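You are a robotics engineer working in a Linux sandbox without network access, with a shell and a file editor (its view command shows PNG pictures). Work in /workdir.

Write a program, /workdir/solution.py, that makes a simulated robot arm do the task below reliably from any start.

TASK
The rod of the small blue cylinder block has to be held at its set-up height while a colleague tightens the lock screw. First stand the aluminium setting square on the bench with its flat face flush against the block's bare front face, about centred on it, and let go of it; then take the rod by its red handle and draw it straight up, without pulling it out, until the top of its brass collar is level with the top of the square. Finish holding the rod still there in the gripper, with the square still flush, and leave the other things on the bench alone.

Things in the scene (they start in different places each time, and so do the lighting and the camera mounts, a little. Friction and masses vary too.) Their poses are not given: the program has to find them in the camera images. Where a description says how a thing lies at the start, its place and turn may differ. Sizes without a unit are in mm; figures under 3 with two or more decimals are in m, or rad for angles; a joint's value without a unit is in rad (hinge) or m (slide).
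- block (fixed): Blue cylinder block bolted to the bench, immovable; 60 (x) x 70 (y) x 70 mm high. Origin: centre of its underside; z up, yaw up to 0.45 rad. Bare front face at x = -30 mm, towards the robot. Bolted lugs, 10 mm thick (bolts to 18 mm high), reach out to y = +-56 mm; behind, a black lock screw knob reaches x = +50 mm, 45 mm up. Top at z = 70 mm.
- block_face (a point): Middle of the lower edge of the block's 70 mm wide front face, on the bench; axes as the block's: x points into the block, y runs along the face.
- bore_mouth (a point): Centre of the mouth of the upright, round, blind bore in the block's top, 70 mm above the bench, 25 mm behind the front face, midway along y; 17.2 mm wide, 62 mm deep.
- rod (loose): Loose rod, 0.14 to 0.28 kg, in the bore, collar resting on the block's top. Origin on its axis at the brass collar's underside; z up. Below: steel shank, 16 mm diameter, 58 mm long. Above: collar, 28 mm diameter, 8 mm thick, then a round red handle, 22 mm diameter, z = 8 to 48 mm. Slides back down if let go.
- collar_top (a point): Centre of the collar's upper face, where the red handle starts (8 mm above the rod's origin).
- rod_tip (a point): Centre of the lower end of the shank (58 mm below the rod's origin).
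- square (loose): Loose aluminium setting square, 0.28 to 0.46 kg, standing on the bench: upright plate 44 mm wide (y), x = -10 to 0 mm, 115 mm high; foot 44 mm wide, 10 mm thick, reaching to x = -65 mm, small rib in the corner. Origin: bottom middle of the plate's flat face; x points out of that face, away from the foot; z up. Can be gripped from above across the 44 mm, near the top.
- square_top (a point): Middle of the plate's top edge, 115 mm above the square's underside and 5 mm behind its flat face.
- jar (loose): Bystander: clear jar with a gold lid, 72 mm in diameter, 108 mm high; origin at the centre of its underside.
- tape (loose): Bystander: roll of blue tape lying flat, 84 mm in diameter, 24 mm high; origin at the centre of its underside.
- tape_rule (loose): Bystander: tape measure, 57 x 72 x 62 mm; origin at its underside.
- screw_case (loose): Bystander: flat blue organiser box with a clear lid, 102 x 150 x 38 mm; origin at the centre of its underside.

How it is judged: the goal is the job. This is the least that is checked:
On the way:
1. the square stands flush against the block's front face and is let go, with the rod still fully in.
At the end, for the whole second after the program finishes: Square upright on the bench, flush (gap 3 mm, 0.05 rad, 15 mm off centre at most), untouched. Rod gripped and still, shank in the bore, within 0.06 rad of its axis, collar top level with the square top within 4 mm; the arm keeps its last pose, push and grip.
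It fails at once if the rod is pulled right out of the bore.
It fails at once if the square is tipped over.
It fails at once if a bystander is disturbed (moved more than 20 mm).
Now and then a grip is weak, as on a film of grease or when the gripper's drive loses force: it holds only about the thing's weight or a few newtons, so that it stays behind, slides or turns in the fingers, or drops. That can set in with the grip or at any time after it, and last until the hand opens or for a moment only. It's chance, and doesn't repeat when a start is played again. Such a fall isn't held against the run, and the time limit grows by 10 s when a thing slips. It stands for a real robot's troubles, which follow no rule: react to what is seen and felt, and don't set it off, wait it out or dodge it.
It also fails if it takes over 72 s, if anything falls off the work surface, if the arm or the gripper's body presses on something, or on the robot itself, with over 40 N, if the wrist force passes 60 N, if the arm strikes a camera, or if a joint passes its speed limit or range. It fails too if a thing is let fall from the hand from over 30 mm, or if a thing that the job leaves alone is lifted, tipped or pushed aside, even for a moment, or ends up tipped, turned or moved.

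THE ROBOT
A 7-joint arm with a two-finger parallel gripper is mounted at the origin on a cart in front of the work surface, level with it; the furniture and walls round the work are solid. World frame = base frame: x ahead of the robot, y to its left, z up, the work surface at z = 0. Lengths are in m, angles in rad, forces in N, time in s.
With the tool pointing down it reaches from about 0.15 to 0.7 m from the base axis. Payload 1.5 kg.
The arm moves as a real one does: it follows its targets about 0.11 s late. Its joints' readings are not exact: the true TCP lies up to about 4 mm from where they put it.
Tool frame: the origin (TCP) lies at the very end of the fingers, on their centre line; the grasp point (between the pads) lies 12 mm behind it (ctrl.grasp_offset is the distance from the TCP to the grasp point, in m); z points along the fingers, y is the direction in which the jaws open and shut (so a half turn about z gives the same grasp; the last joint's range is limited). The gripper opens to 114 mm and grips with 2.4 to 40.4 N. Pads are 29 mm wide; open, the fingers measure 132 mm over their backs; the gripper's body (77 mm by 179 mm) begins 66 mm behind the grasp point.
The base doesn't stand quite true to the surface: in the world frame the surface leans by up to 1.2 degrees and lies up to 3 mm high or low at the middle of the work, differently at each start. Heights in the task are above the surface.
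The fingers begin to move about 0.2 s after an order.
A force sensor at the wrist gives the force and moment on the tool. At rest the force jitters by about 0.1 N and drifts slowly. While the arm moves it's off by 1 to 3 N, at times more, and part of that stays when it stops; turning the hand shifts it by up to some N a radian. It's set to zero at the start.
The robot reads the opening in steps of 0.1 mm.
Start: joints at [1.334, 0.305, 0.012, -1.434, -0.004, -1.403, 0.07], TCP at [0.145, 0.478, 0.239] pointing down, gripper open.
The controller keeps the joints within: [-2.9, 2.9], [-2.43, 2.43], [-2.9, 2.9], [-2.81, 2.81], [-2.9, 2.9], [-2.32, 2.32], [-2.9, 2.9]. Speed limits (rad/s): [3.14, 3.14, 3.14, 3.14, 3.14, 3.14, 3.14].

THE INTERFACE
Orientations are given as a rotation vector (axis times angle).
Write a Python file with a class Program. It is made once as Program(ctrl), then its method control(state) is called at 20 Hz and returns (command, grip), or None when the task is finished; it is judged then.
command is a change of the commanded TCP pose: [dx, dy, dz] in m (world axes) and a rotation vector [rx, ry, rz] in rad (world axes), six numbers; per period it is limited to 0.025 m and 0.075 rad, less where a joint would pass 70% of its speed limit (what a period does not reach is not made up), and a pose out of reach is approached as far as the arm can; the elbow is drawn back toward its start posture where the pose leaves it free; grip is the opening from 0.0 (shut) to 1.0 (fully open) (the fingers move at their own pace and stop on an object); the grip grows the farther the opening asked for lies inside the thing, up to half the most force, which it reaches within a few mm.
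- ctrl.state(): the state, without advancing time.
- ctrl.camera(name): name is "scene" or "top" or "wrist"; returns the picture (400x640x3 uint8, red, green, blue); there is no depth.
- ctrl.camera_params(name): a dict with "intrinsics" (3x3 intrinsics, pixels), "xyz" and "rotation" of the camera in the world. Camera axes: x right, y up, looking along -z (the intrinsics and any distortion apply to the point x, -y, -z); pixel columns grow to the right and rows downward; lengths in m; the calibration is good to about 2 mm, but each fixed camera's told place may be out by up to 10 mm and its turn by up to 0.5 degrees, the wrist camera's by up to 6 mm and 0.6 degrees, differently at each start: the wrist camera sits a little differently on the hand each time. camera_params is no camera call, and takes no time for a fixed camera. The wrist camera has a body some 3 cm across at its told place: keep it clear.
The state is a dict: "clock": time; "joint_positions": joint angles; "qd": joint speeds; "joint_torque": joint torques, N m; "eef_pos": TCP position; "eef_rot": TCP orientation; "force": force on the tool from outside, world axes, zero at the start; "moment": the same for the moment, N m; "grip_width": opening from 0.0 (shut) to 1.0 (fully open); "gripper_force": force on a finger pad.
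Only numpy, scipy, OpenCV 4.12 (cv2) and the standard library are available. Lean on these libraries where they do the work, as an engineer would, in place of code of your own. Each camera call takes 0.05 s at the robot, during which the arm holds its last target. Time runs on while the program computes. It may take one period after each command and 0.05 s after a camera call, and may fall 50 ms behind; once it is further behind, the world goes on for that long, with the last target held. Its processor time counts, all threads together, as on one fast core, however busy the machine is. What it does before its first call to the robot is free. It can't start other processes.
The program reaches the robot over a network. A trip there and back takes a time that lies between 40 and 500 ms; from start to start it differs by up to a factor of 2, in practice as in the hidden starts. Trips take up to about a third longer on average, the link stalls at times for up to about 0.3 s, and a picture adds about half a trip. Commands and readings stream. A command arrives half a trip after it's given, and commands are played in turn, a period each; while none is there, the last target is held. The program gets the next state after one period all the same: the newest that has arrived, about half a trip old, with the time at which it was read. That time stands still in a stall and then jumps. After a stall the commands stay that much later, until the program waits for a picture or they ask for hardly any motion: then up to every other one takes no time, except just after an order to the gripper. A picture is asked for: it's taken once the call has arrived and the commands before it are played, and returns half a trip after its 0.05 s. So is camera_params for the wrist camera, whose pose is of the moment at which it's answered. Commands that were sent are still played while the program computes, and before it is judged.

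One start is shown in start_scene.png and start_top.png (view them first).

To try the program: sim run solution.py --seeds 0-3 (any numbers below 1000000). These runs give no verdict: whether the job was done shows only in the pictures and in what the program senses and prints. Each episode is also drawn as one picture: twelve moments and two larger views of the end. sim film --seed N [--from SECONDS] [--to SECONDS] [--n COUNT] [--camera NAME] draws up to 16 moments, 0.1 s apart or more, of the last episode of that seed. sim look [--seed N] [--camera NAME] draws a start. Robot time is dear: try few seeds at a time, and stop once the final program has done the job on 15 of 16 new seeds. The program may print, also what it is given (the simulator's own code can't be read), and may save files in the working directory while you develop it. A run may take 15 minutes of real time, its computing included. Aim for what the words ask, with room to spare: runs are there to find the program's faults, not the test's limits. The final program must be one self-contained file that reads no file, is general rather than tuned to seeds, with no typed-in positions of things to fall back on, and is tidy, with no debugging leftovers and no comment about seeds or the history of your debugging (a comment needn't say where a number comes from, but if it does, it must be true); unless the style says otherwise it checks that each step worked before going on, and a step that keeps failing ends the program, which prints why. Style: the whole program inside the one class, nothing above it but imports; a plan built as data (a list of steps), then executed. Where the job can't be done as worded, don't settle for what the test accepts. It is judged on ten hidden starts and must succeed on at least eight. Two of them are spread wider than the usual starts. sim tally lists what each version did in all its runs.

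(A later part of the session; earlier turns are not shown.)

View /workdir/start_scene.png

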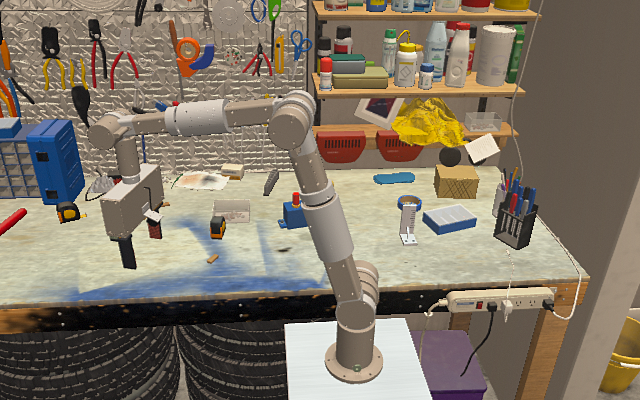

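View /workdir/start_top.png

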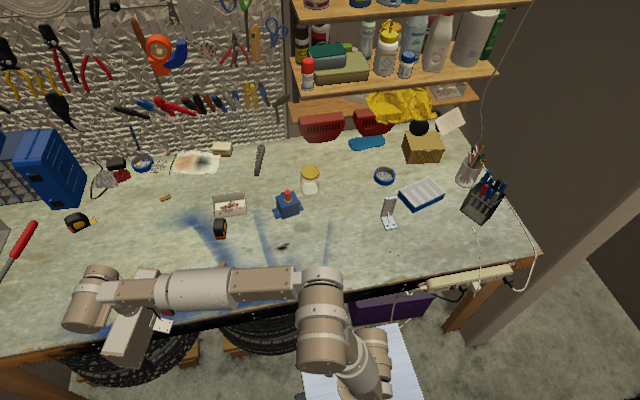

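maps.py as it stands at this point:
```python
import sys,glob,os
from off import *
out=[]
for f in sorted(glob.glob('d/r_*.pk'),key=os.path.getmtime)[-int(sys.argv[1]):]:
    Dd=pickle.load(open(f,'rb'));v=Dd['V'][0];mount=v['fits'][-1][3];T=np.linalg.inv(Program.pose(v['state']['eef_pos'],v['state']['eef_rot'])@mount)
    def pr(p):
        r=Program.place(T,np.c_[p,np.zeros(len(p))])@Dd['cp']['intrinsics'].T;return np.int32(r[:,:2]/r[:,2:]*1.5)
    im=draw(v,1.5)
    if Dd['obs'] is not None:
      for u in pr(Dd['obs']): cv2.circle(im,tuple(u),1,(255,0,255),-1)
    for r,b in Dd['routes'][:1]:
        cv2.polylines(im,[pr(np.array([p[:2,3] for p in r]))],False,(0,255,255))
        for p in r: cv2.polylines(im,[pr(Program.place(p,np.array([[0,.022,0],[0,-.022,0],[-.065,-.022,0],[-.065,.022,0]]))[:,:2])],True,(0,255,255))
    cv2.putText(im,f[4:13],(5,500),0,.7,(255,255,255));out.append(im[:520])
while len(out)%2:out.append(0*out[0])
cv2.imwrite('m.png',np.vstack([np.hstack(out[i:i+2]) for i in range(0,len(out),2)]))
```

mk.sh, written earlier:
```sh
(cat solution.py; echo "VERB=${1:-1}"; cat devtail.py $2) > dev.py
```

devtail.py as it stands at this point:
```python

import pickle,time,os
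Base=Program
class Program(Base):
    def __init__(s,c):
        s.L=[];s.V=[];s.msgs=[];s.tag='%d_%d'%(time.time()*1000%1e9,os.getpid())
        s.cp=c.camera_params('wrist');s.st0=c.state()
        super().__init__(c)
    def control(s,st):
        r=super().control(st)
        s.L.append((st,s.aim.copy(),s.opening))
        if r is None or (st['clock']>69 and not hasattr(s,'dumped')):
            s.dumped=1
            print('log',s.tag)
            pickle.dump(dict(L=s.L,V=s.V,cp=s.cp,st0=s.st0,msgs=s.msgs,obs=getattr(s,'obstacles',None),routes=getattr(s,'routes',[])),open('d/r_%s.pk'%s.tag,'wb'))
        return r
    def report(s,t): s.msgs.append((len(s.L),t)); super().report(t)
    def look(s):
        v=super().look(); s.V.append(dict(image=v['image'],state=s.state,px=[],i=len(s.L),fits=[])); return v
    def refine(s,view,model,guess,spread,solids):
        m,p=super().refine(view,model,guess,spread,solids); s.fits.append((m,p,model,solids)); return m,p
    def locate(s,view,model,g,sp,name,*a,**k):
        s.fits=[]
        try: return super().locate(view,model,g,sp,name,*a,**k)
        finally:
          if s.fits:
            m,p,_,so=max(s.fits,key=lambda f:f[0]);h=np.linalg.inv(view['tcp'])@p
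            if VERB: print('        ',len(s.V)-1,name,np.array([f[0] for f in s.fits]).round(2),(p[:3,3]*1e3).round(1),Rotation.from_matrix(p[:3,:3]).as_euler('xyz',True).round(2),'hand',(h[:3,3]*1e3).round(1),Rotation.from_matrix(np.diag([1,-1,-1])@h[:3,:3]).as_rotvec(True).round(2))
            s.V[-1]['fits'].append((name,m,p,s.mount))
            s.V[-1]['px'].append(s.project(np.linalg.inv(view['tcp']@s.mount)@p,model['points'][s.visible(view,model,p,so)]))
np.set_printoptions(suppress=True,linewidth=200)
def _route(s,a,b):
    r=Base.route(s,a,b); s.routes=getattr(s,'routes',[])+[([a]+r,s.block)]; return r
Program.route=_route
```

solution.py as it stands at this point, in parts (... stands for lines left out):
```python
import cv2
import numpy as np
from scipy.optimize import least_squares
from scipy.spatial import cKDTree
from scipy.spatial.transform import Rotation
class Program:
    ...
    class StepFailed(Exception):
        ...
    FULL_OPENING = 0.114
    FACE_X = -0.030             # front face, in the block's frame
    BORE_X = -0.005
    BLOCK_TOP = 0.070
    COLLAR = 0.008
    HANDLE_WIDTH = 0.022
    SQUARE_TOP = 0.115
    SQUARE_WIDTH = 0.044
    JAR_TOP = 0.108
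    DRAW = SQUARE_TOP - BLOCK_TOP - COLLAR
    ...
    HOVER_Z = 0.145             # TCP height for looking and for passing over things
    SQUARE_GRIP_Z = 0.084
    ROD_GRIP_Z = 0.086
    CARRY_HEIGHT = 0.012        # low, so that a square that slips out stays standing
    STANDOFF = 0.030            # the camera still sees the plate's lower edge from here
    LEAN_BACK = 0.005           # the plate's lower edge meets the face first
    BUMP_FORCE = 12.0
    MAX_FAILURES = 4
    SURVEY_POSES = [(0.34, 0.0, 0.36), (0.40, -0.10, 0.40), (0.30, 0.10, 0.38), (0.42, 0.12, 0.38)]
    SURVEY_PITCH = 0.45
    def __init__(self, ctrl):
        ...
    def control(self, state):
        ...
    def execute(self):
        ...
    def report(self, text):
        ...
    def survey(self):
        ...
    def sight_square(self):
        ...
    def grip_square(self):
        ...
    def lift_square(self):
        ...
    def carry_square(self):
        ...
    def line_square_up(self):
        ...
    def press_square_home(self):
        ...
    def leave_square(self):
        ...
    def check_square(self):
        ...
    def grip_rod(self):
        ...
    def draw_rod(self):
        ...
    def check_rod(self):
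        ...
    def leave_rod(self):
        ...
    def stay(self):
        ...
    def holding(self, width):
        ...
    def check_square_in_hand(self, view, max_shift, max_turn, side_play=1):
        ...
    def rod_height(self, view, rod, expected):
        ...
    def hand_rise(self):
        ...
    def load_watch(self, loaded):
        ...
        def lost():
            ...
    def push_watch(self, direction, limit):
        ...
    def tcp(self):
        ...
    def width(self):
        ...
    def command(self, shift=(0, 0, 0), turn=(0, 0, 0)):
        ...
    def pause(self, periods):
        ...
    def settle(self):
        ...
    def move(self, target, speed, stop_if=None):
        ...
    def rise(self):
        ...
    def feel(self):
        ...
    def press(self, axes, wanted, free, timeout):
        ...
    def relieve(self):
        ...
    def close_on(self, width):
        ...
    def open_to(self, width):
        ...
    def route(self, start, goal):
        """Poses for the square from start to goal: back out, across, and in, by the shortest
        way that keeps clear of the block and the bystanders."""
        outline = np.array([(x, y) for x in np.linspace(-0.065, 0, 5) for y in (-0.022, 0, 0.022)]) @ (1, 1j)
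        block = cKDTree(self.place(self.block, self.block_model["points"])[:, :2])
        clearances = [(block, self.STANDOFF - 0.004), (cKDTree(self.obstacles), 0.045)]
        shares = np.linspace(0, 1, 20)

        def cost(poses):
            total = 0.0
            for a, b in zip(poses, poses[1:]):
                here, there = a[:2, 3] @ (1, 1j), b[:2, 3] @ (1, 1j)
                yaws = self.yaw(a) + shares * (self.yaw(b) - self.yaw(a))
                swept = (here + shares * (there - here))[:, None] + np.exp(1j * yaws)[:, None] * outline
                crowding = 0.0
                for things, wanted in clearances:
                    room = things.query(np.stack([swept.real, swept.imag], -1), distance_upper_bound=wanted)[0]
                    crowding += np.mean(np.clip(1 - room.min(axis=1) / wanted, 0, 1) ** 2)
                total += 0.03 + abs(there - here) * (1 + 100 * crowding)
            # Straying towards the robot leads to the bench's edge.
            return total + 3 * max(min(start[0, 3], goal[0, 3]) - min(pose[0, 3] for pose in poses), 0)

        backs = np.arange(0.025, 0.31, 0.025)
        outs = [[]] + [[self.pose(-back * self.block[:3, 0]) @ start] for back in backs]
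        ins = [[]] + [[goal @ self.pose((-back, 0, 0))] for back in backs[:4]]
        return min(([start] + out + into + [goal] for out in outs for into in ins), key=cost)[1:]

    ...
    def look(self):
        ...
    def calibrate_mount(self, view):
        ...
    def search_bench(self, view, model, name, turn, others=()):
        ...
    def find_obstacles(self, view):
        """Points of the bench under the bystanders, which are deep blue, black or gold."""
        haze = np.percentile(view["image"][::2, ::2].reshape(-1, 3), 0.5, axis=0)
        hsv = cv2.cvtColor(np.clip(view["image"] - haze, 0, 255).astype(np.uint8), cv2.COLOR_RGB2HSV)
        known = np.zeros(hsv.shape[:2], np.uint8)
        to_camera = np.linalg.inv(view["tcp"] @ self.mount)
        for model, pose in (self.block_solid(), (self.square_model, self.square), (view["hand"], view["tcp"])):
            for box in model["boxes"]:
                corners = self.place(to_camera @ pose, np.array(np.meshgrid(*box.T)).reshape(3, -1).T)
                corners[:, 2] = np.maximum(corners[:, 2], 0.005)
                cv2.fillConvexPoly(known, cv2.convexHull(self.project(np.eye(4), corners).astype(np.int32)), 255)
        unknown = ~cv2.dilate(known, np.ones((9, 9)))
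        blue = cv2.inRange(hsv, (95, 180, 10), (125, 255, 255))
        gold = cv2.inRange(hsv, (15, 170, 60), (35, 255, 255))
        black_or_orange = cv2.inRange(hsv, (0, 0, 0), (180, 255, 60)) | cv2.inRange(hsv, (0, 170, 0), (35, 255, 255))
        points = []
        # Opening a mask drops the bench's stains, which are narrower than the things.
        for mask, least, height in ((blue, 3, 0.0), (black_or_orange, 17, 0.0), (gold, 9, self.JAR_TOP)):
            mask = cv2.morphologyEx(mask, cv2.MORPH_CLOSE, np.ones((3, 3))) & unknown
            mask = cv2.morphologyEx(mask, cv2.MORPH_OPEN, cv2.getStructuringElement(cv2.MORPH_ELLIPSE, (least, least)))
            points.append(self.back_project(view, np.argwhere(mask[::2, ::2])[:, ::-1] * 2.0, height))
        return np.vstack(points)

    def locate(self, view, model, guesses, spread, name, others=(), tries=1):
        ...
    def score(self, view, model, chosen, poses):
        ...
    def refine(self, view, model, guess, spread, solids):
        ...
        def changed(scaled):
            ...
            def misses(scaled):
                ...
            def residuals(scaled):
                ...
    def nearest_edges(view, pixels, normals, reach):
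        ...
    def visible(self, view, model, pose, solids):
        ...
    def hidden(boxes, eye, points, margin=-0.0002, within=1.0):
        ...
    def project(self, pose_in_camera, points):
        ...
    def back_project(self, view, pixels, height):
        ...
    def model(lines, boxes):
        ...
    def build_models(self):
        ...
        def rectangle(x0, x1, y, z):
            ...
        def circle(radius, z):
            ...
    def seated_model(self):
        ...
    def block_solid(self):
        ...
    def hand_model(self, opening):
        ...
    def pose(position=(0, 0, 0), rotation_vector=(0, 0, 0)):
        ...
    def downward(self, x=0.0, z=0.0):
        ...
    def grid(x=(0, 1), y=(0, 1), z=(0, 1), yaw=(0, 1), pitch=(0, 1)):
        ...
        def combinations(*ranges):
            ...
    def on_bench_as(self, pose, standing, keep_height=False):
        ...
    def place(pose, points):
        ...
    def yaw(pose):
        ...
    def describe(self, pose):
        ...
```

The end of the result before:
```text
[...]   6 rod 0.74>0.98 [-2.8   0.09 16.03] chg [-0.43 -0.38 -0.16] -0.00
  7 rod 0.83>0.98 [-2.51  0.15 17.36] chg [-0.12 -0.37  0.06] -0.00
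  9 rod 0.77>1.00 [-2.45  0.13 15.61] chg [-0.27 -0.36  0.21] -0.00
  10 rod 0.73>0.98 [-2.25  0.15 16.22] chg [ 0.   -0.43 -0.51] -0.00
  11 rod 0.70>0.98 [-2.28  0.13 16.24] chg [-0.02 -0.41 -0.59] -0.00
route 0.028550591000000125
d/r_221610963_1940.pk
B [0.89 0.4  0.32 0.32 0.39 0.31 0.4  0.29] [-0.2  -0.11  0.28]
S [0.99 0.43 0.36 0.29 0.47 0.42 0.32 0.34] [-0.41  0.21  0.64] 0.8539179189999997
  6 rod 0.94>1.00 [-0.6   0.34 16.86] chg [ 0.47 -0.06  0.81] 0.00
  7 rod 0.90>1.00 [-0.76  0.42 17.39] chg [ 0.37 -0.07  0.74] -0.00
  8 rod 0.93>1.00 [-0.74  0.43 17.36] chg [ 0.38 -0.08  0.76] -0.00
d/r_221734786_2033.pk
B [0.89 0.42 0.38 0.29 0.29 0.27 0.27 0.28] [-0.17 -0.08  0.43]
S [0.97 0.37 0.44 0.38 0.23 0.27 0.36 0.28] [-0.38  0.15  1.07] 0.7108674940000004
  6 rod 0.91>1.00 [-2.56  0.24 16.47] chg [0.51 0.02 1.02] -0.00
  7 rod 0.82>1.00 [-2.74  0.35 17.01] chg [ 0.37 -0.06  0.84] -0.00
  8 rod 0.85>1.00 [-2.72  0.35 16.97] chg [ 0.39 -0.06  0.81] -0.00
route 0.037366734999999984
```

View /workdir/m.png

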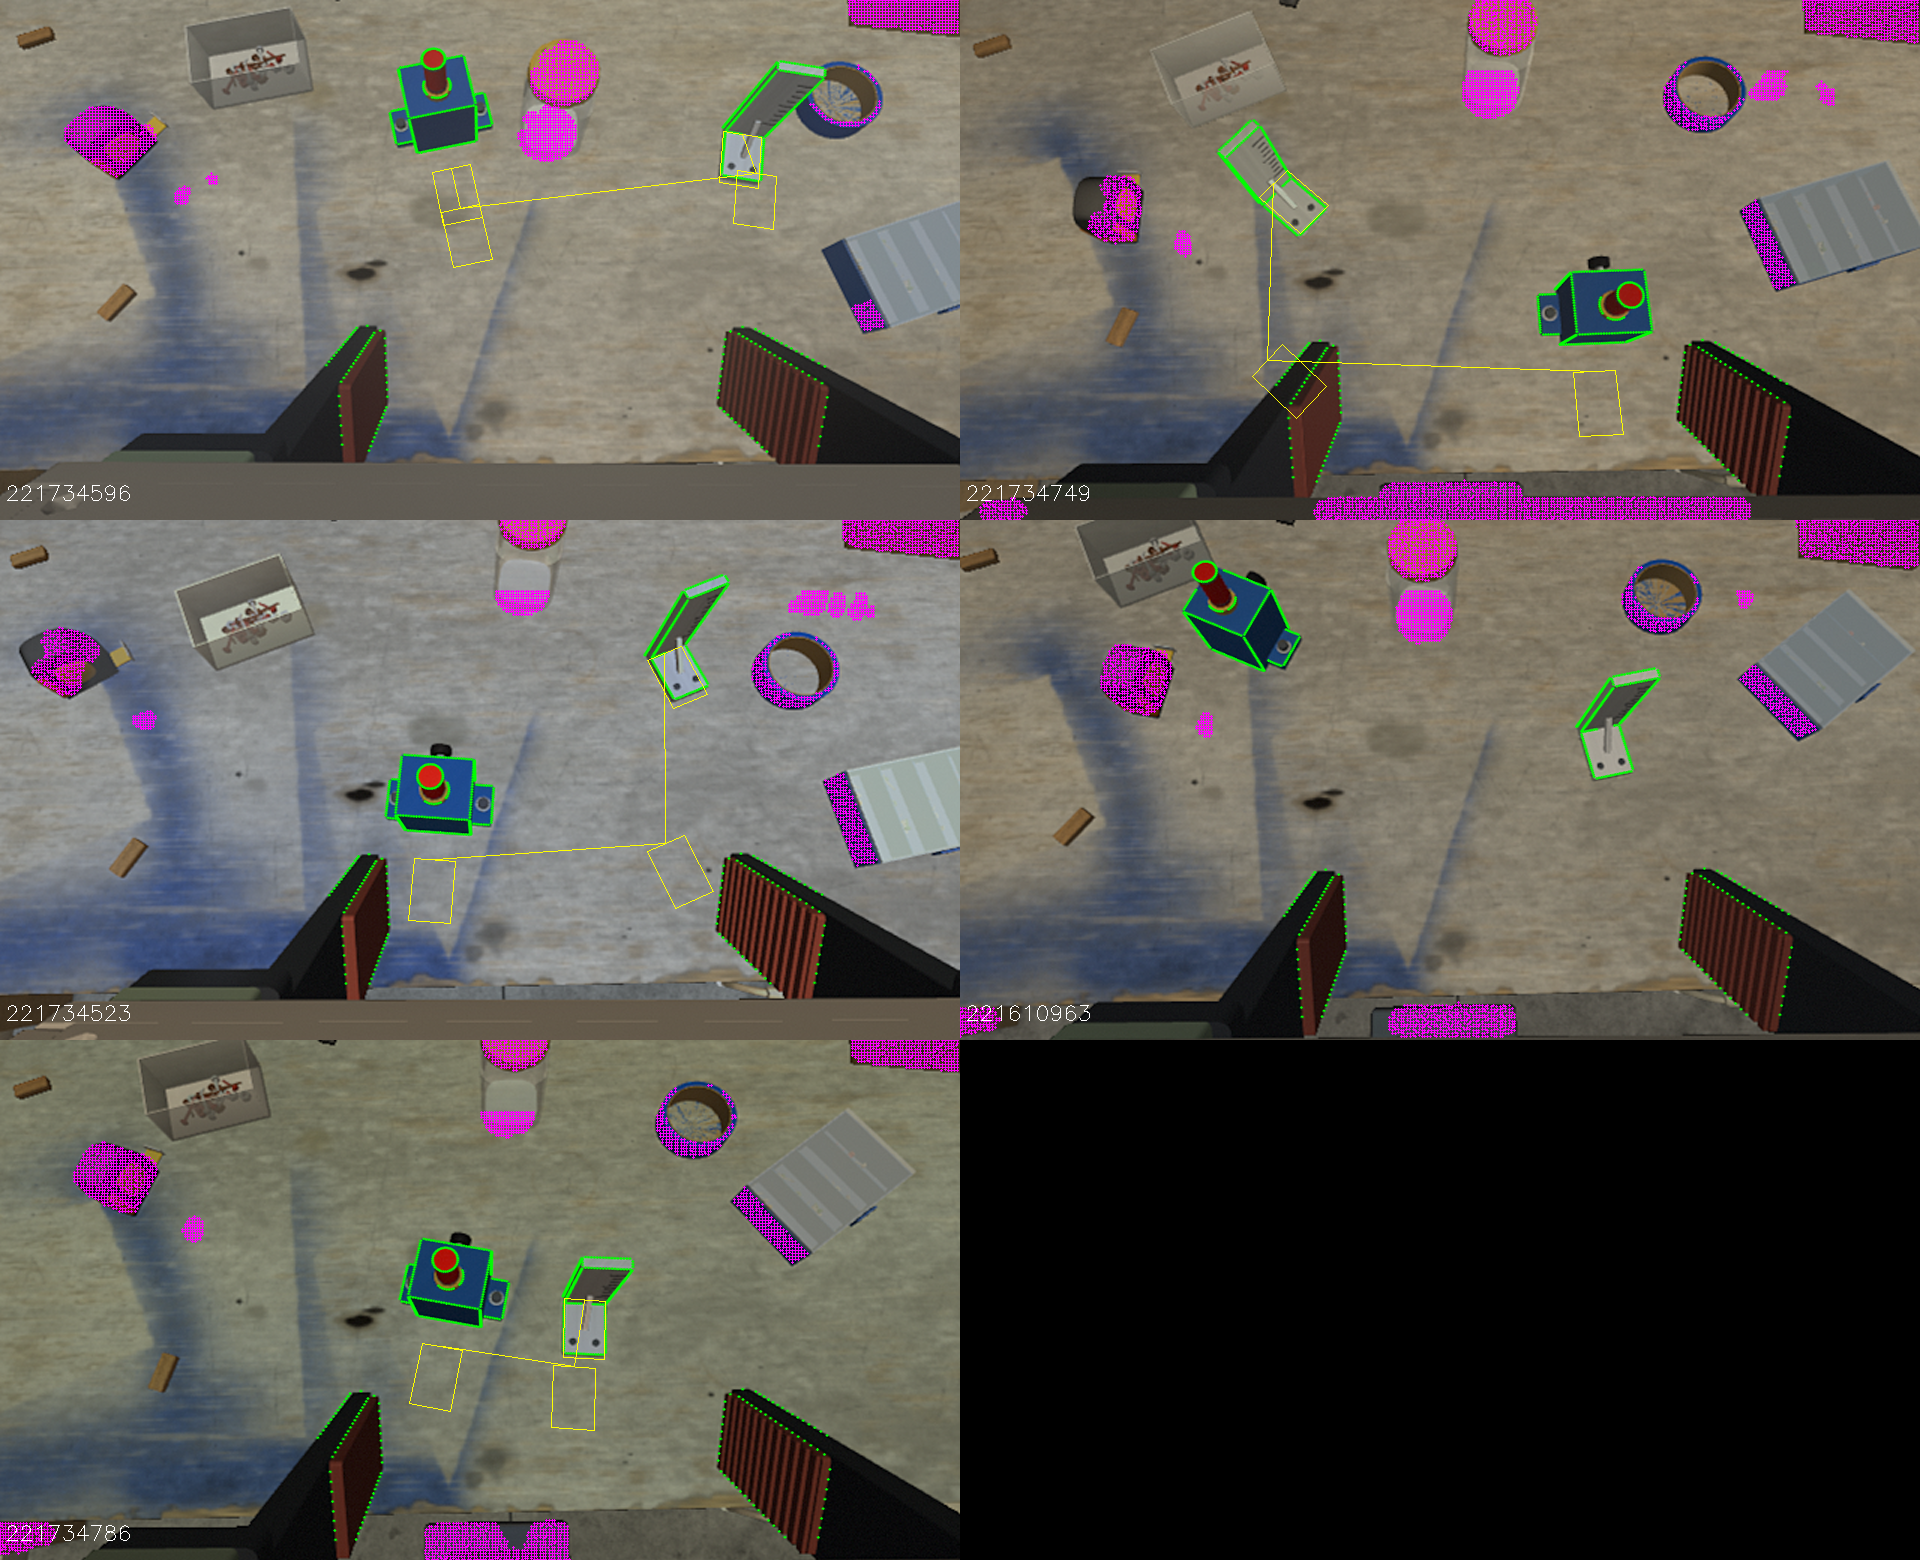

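```bash
cd /workdir; python3 - <<'E'
exec(open('ed.py').read())
rep("(gold, 9, self.JAR_TOP)","(gold, 19, self.JAR_TOP)")
rep("(95, 180, 10)","(95, 165, 10)")
rep("[(block, self.STANDOFF - 0.004), (cKDTree(self.obstacles), 0.045)]","[(block, self.STANDOFF - 0.004, 500), (cKDTree(self.obstacles), 0.045, 100)]")
rep("for things, wanted in clearances","for things, wanted, weight in clearances")
rep("crowding += np.mean","crowding += weight * np.mean")
rep("(1 + 100 * crowding)","(1 + crowding)")
save()
E
sed -i "s/print('log',s.tag)/print('log',s.tag,' '.join('%s%d'%(f[0][0],f[1]*100) for v in s.V for f in v['fits']))/" devtail.py
sh mk.sh 0; sim run dev.py --seeds 100-107; python3 maps.py 8
```

View /workdir/m.png

```text
seed 100: ran (34.11 s, 0.99 s of it while the program computed)
  peaks (forces smoothed over 0.04 s; joint_speed as a share of its limit): {'wrist_N': 4.58, 'joint_speed': 0.46}
  printed:
      4.0 s  survey: block at (0.539, 0.276, -0.004), yaw -0.40, square at (0.656, -0.127, -0.003), yaw 0.54
      8.0 s  sight square: at (0.654, -0.130, -0.007), yaw 0.53
     10.2 s  grip square: 43.8 mm wide, 20 N
     11.6 s  lift square: done
     19.6 s  carry square: done
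     21.6 s  line square up: done
     23.4 s  press square home: 1.9 N on the face after 4.9 mm, 2.5 N on the bench after 5.8 mm
     25.2 s  let go of square: done
     26.7 s  check square: gap 0.1 mm, 2.1 mm off centre, turned 0.011 rad
     29.4 s  grip rod: 21.5 mm wide, side force 0.3 N
     31.7 s  draw rod: side force 0.1 N
     32.7 s  check rod: collar +0.3 mm from level by sight, +0.1 mm by the arm's readings, slid 0.2 mm
    log 221925628_2272 h92 b90 s84 h88 s86 s97 s100 b83 s99 b88 s99 r100 b83 r100 b86 r100 b86
seed 101: ran (30.59 s, 1.13 s of it while the program computed)
  peaks (forces smoothed over 0.04 s; joint_speed as a share of its limit): {'wrist_N': 6.4, 'joint_speed': 0.26}
  printed:
      4.0 s  survey: block at (0.599, -0.055, -0.005), yaw 0.09, square at (0.582, 0.135, -0.009), yaw -0.14
      8.1 s  sight square: at (0.583, 0.132, -0.009), yaw -0.14
     10.4 s  grip square: 43.8 mm wide, 20 N
     11.6 s  lift square: done
     15.9 s  carry square: done
     17.8 s  line square up: done
     20.1 s  press square home: 1.8 N on the face after 4.0 mm, 3.2 N on the bench after 5.3 mm
     21.9 s  let go of square: done
     23.1 s  check square: gap 0.3 mm, 0.5 mm off centre, turned -0.001 rad
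     25.8 s  grip rod: 21.5 mm wide, side force 0.3 N
     28.1 s  draw rod: side force 0.2 N
     29.2 s  check rod: collar +0.9 mm from level by sight, -0.1 mm by the arm's readings, slid 0.3 mm
    log 221925599_2268 h96 b91 s98 h93 s86 s96 s96 b90 s98 b88 s79 r100 b80 r100 b82 r100 b83
seed 102: ran (36.62 s, 1.13 s of it while the program computed)
  peaks (forces smoothed over 0.04 s; joint_speed as a share of its limit): {'wrist_N': 6.84, 'joint_speed': 0.35}
  printed:
      3.7 s  survey: block at (0.611, 0.108, -0.003), yaw -0.17, square at (0.499, -0.272, -0.006), yaw -0.25
      7.7 s  sight square: at (0.495, -0.273, -0.010), yaw -0.24
     10.3 s  grip square: 43.8 mm wide, 20 N
     11.4 s  lift square: done
     15.9 s  carry square: done
     17.7 s  line square up: done
     20.2 s  press square home: 1.9 N on the face after 3.1 mm, 2.7 N on the bench after 8.1 mm
     22.0 s  let go of square: done
     23.1 s  check square: gap 0.4 mm, 1.3 mm off centre, turned 0.006 rad
     25.7 s  grip rod: 21.8 mm wide, side force 0.4 N
     26.5 s  draw rod: side force 0.3 N
     26.7 s  check rod failed: the grip on the rod has gone weak
     29.5 s  check square: gap 0.4 mm, 1.4 mm off centre, turned 0.005 rad
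     32.0 s  grip rod: 21.5 mm wide, side force 0.2 N
     34.4 s  draw rod: side force 0.1 N
     35.2 s  check rod: collar -0.2 mm from level by sight, -0.2 mm by the arm's readings, slid 0.2 mm
    log 221925599_2271 h94 b93 s94 h95 s82 s84 s82 b85 s82 b86 s89 r100 b78 b88 s92 r100 b75 r100 b80 r100 b80
seed 103: ran (34.33 s, 0.79 s of it while the program computed)
  peaks (forces smoothed over 0.04 s; joint_speed as a share of its limit): {'wrist_N': 6.5, 'joint_speed': 0.27}
  printed:
      4.2 s  survey: block at (0.512, -0.114, -0.005), yaw 0.33, square at (0.489, 0.035, -0.005), yaw 0.15
      8.1 s  sight square: at (0.490, 0.033, -0.008), yaw 0.14
     10.4 s  grip square: 43.8 mm wide, 20 N
     11.8 s  lift square: done
     15.9 s  carry square: done
     17.9 s  line square up: done
     23.1 s  press square home: 1.4 N on the face after 4.2 mm, 5.9 N on the bench after 4.9 mm
     25.0 s  let go of square: done
     26.6 s  check square: gap 0.1 mm, -1.9 mm off centre, turned 0.009 rad
     29.4 s  grip rod: 21.5 mm wide, side force 0.0 N
     31.8 s  draw rod: side force 0.2 N
     32.9 s  check rod: collar +0.4 mm from level by sight, -0.1 mm by the arm's readings, slid 0.3 mm
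    log 221925626_2270 h95 b83 s99 h85 s86 s96 s96 b87 s98 b89 s89 r100 b87 r100 b83 r100 b83
seed 104: ran (28.69 s, 0.92 s of it while the program computed)
  peaks (forces smoothed over 0.04 s; joint_speed as a share of its limit): {'wrist_N': 8.57, 'joint_speed': 0.31}
  printed:
      3.6 s  survey: block at (0.692, 0.084, -0.003), yaw -0.33, square at (0.562, -0.136, -0.004), yaw -0.07
      7.4 s  sight square: at (0.559, -0.137, -0.007), yaw -0.06
      9.9 s  grip square: 43.8 mm wide, 20 N
     11.0 s  lift square: done
     14.3 s  carry square: done
     16.3 s  line square up: done
     18.5 s  press square home: 1.6 N on the face after 3.4 mm, 3.6 N on the bench after 6.5 mm
     20.3 s  let go of square: done
     21.6 s  check square: gap 0.1 mm, 1.8 mm off centre, turned -0.004 rad
     24.2 s  grip rod: 21.5 mm wide, side force 0.3 N
     26.5 s  draw rod: side force 0.4 N
     27.3 s  check rod: collar -0.1 mm from level by sight, +0.2 mm by the arm's readings, slid 0.2 mm
    log 221962939_2303 h97 b88 s87 h97 s83 s94 s97 b83 s98 b89 s87 r99 b75 r100 b86 r100 b86
seed 105: stopped at 72.00 s: out of time (72.0 s, 1.14 s of it while the program computed)
  peaks (forces smoothed over 0.04 s; joint_speed as a share of its limit): {'wrist_N': 8.5, 'joint_speed': 0.41}
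  printed:
      3.8 s  survey: block at (0.543, 0.249, -0.001), yaw 0.02, square at (0.519, -0.148, 0.000), yaw 0.21
      7.6 s  sight square: at (0.514, -0.150, 0.001), yaw 0.21
     10.2 s  grip square: 43.8 mm wide, 20 N
     11.6 s  lift square: done
     16.2 s  carry square: done
     18.0 s  line square up: done
     19.6 s  press square home: 3.2 N on the face after 3.8 mm, 2.2 N on the bench after 6.2 mm
     21.4 s  let go of square: done
     23.2 s  check square failed: gap 0.7 mm, 1.3 mm off centre, turned 0.068 rad
     25.0 s  sight square: at (0.515, 0.248, -0.002), yaw 0.03
     27.0 s  grip square: 43.8 mm wide, 20 N
     28.3 s  lift square failed: the square has slipped 4.1 mm, 0.10 rad
     34.0 s  sight square: at (0.515, 0.249, -0.002), yaw 0.02
     35.9 s  grip square: 43.8 mm wide, 20 N
     37.2 s  lift square failed: the square has slipped 6.4 mm, 0.12 rad
     43.3 s  sight square: at (0.515, 0.250, -0.002), yaw 0.02
     45.4 s  grip square: 43.8 mm wide, 20 N
     47.0 s  lift square failed: the square has slipped 3.9 mm, 0.13 rad
     53.4 s  sight square: at (0.515, 0.250, -0.002), yaw 0.03
     55.4 s  grip square: 43.8 mm wide, 20 N
     56.7 s  lift square: done
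     59.0 s  carry square: done
     60.9 s  line square up: done
     63.3 s  press square home: 2.7 N on the face after 3.5 mm, 2.9 N on the bench after 6.7 mm
     65.1 s  let go of square: done
     66.6 s  check square: gap 0.2 mm, 1.6 mm off centre, turned 0.008 rad
     69.2 s  grip rod: 21.8 mm wide, side force 0.2 N
    log 221966546_2306 h89 b84 s88 h82 s88 s86 s89 b90 s97 b88 s73 h89 s87 s87 h89 s76 h88 s84 s88 h89 s79 h89 s87 s73 h88 s82 h89 s78 s96 s93 b85 s97 b87 s81 r100 b79
     70.0 s  draw rod: side force 0.1 N
     70.3 s  check rod failed: the grip on the rod has gone weak
seed 106: ran (35.2 s, 0.97 s of it while the program computed)
  peaks (forces smoothed over 0.04 s; joint_speed as a share of its limit): {'wrist_N': 19.9, 'joint_speed': 0.3}
  printed:
      4.1 s  survey: block at (0.621, -0.129, -0.002), yaw -0.03, square at (0.714, 0.050, -0.000), yaw -0.45
      8.3 s  sight square: at (0.714, 0.047, -0.001), yaw -0.45
     10.6 s  grip square: 43.8 mm wide, 20 N
     12.0 s  lift square: done
     17.1 s  carry square: done
     19.1 s  line square up: done
     22.0 s  press square home: 2.6 N on the face after 3.0 mm, 2.9 N on the bench after 7.4 mm
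     23.9 s  let go of square: done
     25.2 s  check square: gap 0.4 mm, 1.3 mm off centre, turned 0.011 rad
     28.1 s  grip rod: 21.6 mm wide, side force 0.1 N
     30.9 s  draw rod: side force 0.2 N
     31.3 s  check rod failed: the grip on the rod has gone weak
     33.8 s  giving up: could not back out of 'check rod': the hand met something on its way
    log 221966885_2309 h67 b92 s99 h76 s74 s89 s90 b90 s100 b86 s88 r100 b82
seed 107: ran (28.8 s, 0.98 s of it while the program computed)
  peaks (forces smoothed over 0.04 s; joint_speed as a share of its limit): {'wrist_N': 8.82, 'joint_speed': 0.54}
  printed:
      3.7 s  survey: block at (0.511, 0.068, -0.002), yaw 0.22, square at (0.547, -0.075, -0.004), yaw 0.79
      7.3 s  sight square: at (0.543, -0.078, -0.006), yaw 0.79
      9.8 s  grip square: 43.8 mm wide, 20 N
     10.8 s  lift square: done
     14.8 s  carry square: done
     16.6 s  line square up: done
     18.8 s  press square home: 3.2 N on the face after 3.0 mm, 2.6 N on the bench after 7.2 mm
     20.6 s  let go of square: done
     21.7 s  check square: gap 0.4 mm, 2.2 mm off centre, turned 0.018 rad
     24.3 s  grip rod: 21.5 mm wide, side force 0.2 N
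     26.6 s  draw rod: side force 0.4 N
     27.4 s  check rod: collar +0.9 mm from level by sight, -0.0 mm by the arm's readings, slid 0.3 mm
    log 221971386_2317 h91 b90 s88 h89 s83 s92 s93 b84 s99 b87 s78 r100 b81 r100 b84 r100 b83
seed 100 drawn, picture: /workdir/pics/film_16_100.png
seed 101 drawn, picture: /workdir/pics/film_16_101.png
seed 102 drawn, picture: /workdir/pics/film_16_102.png
seed 103 drawn, picture: /workdir/pics/film_16_103.png
seed 104 drawn, picture: /workdir/pics/film_16_104.png
seed 105 drawn, picture: /workdir/pics/film_16_105.png
seed 106 drawn, picture: /workdir/pics/film_16_106.png
seed 107 drawn, picture: /workdir/pics/film_16_107.png
8 run
```

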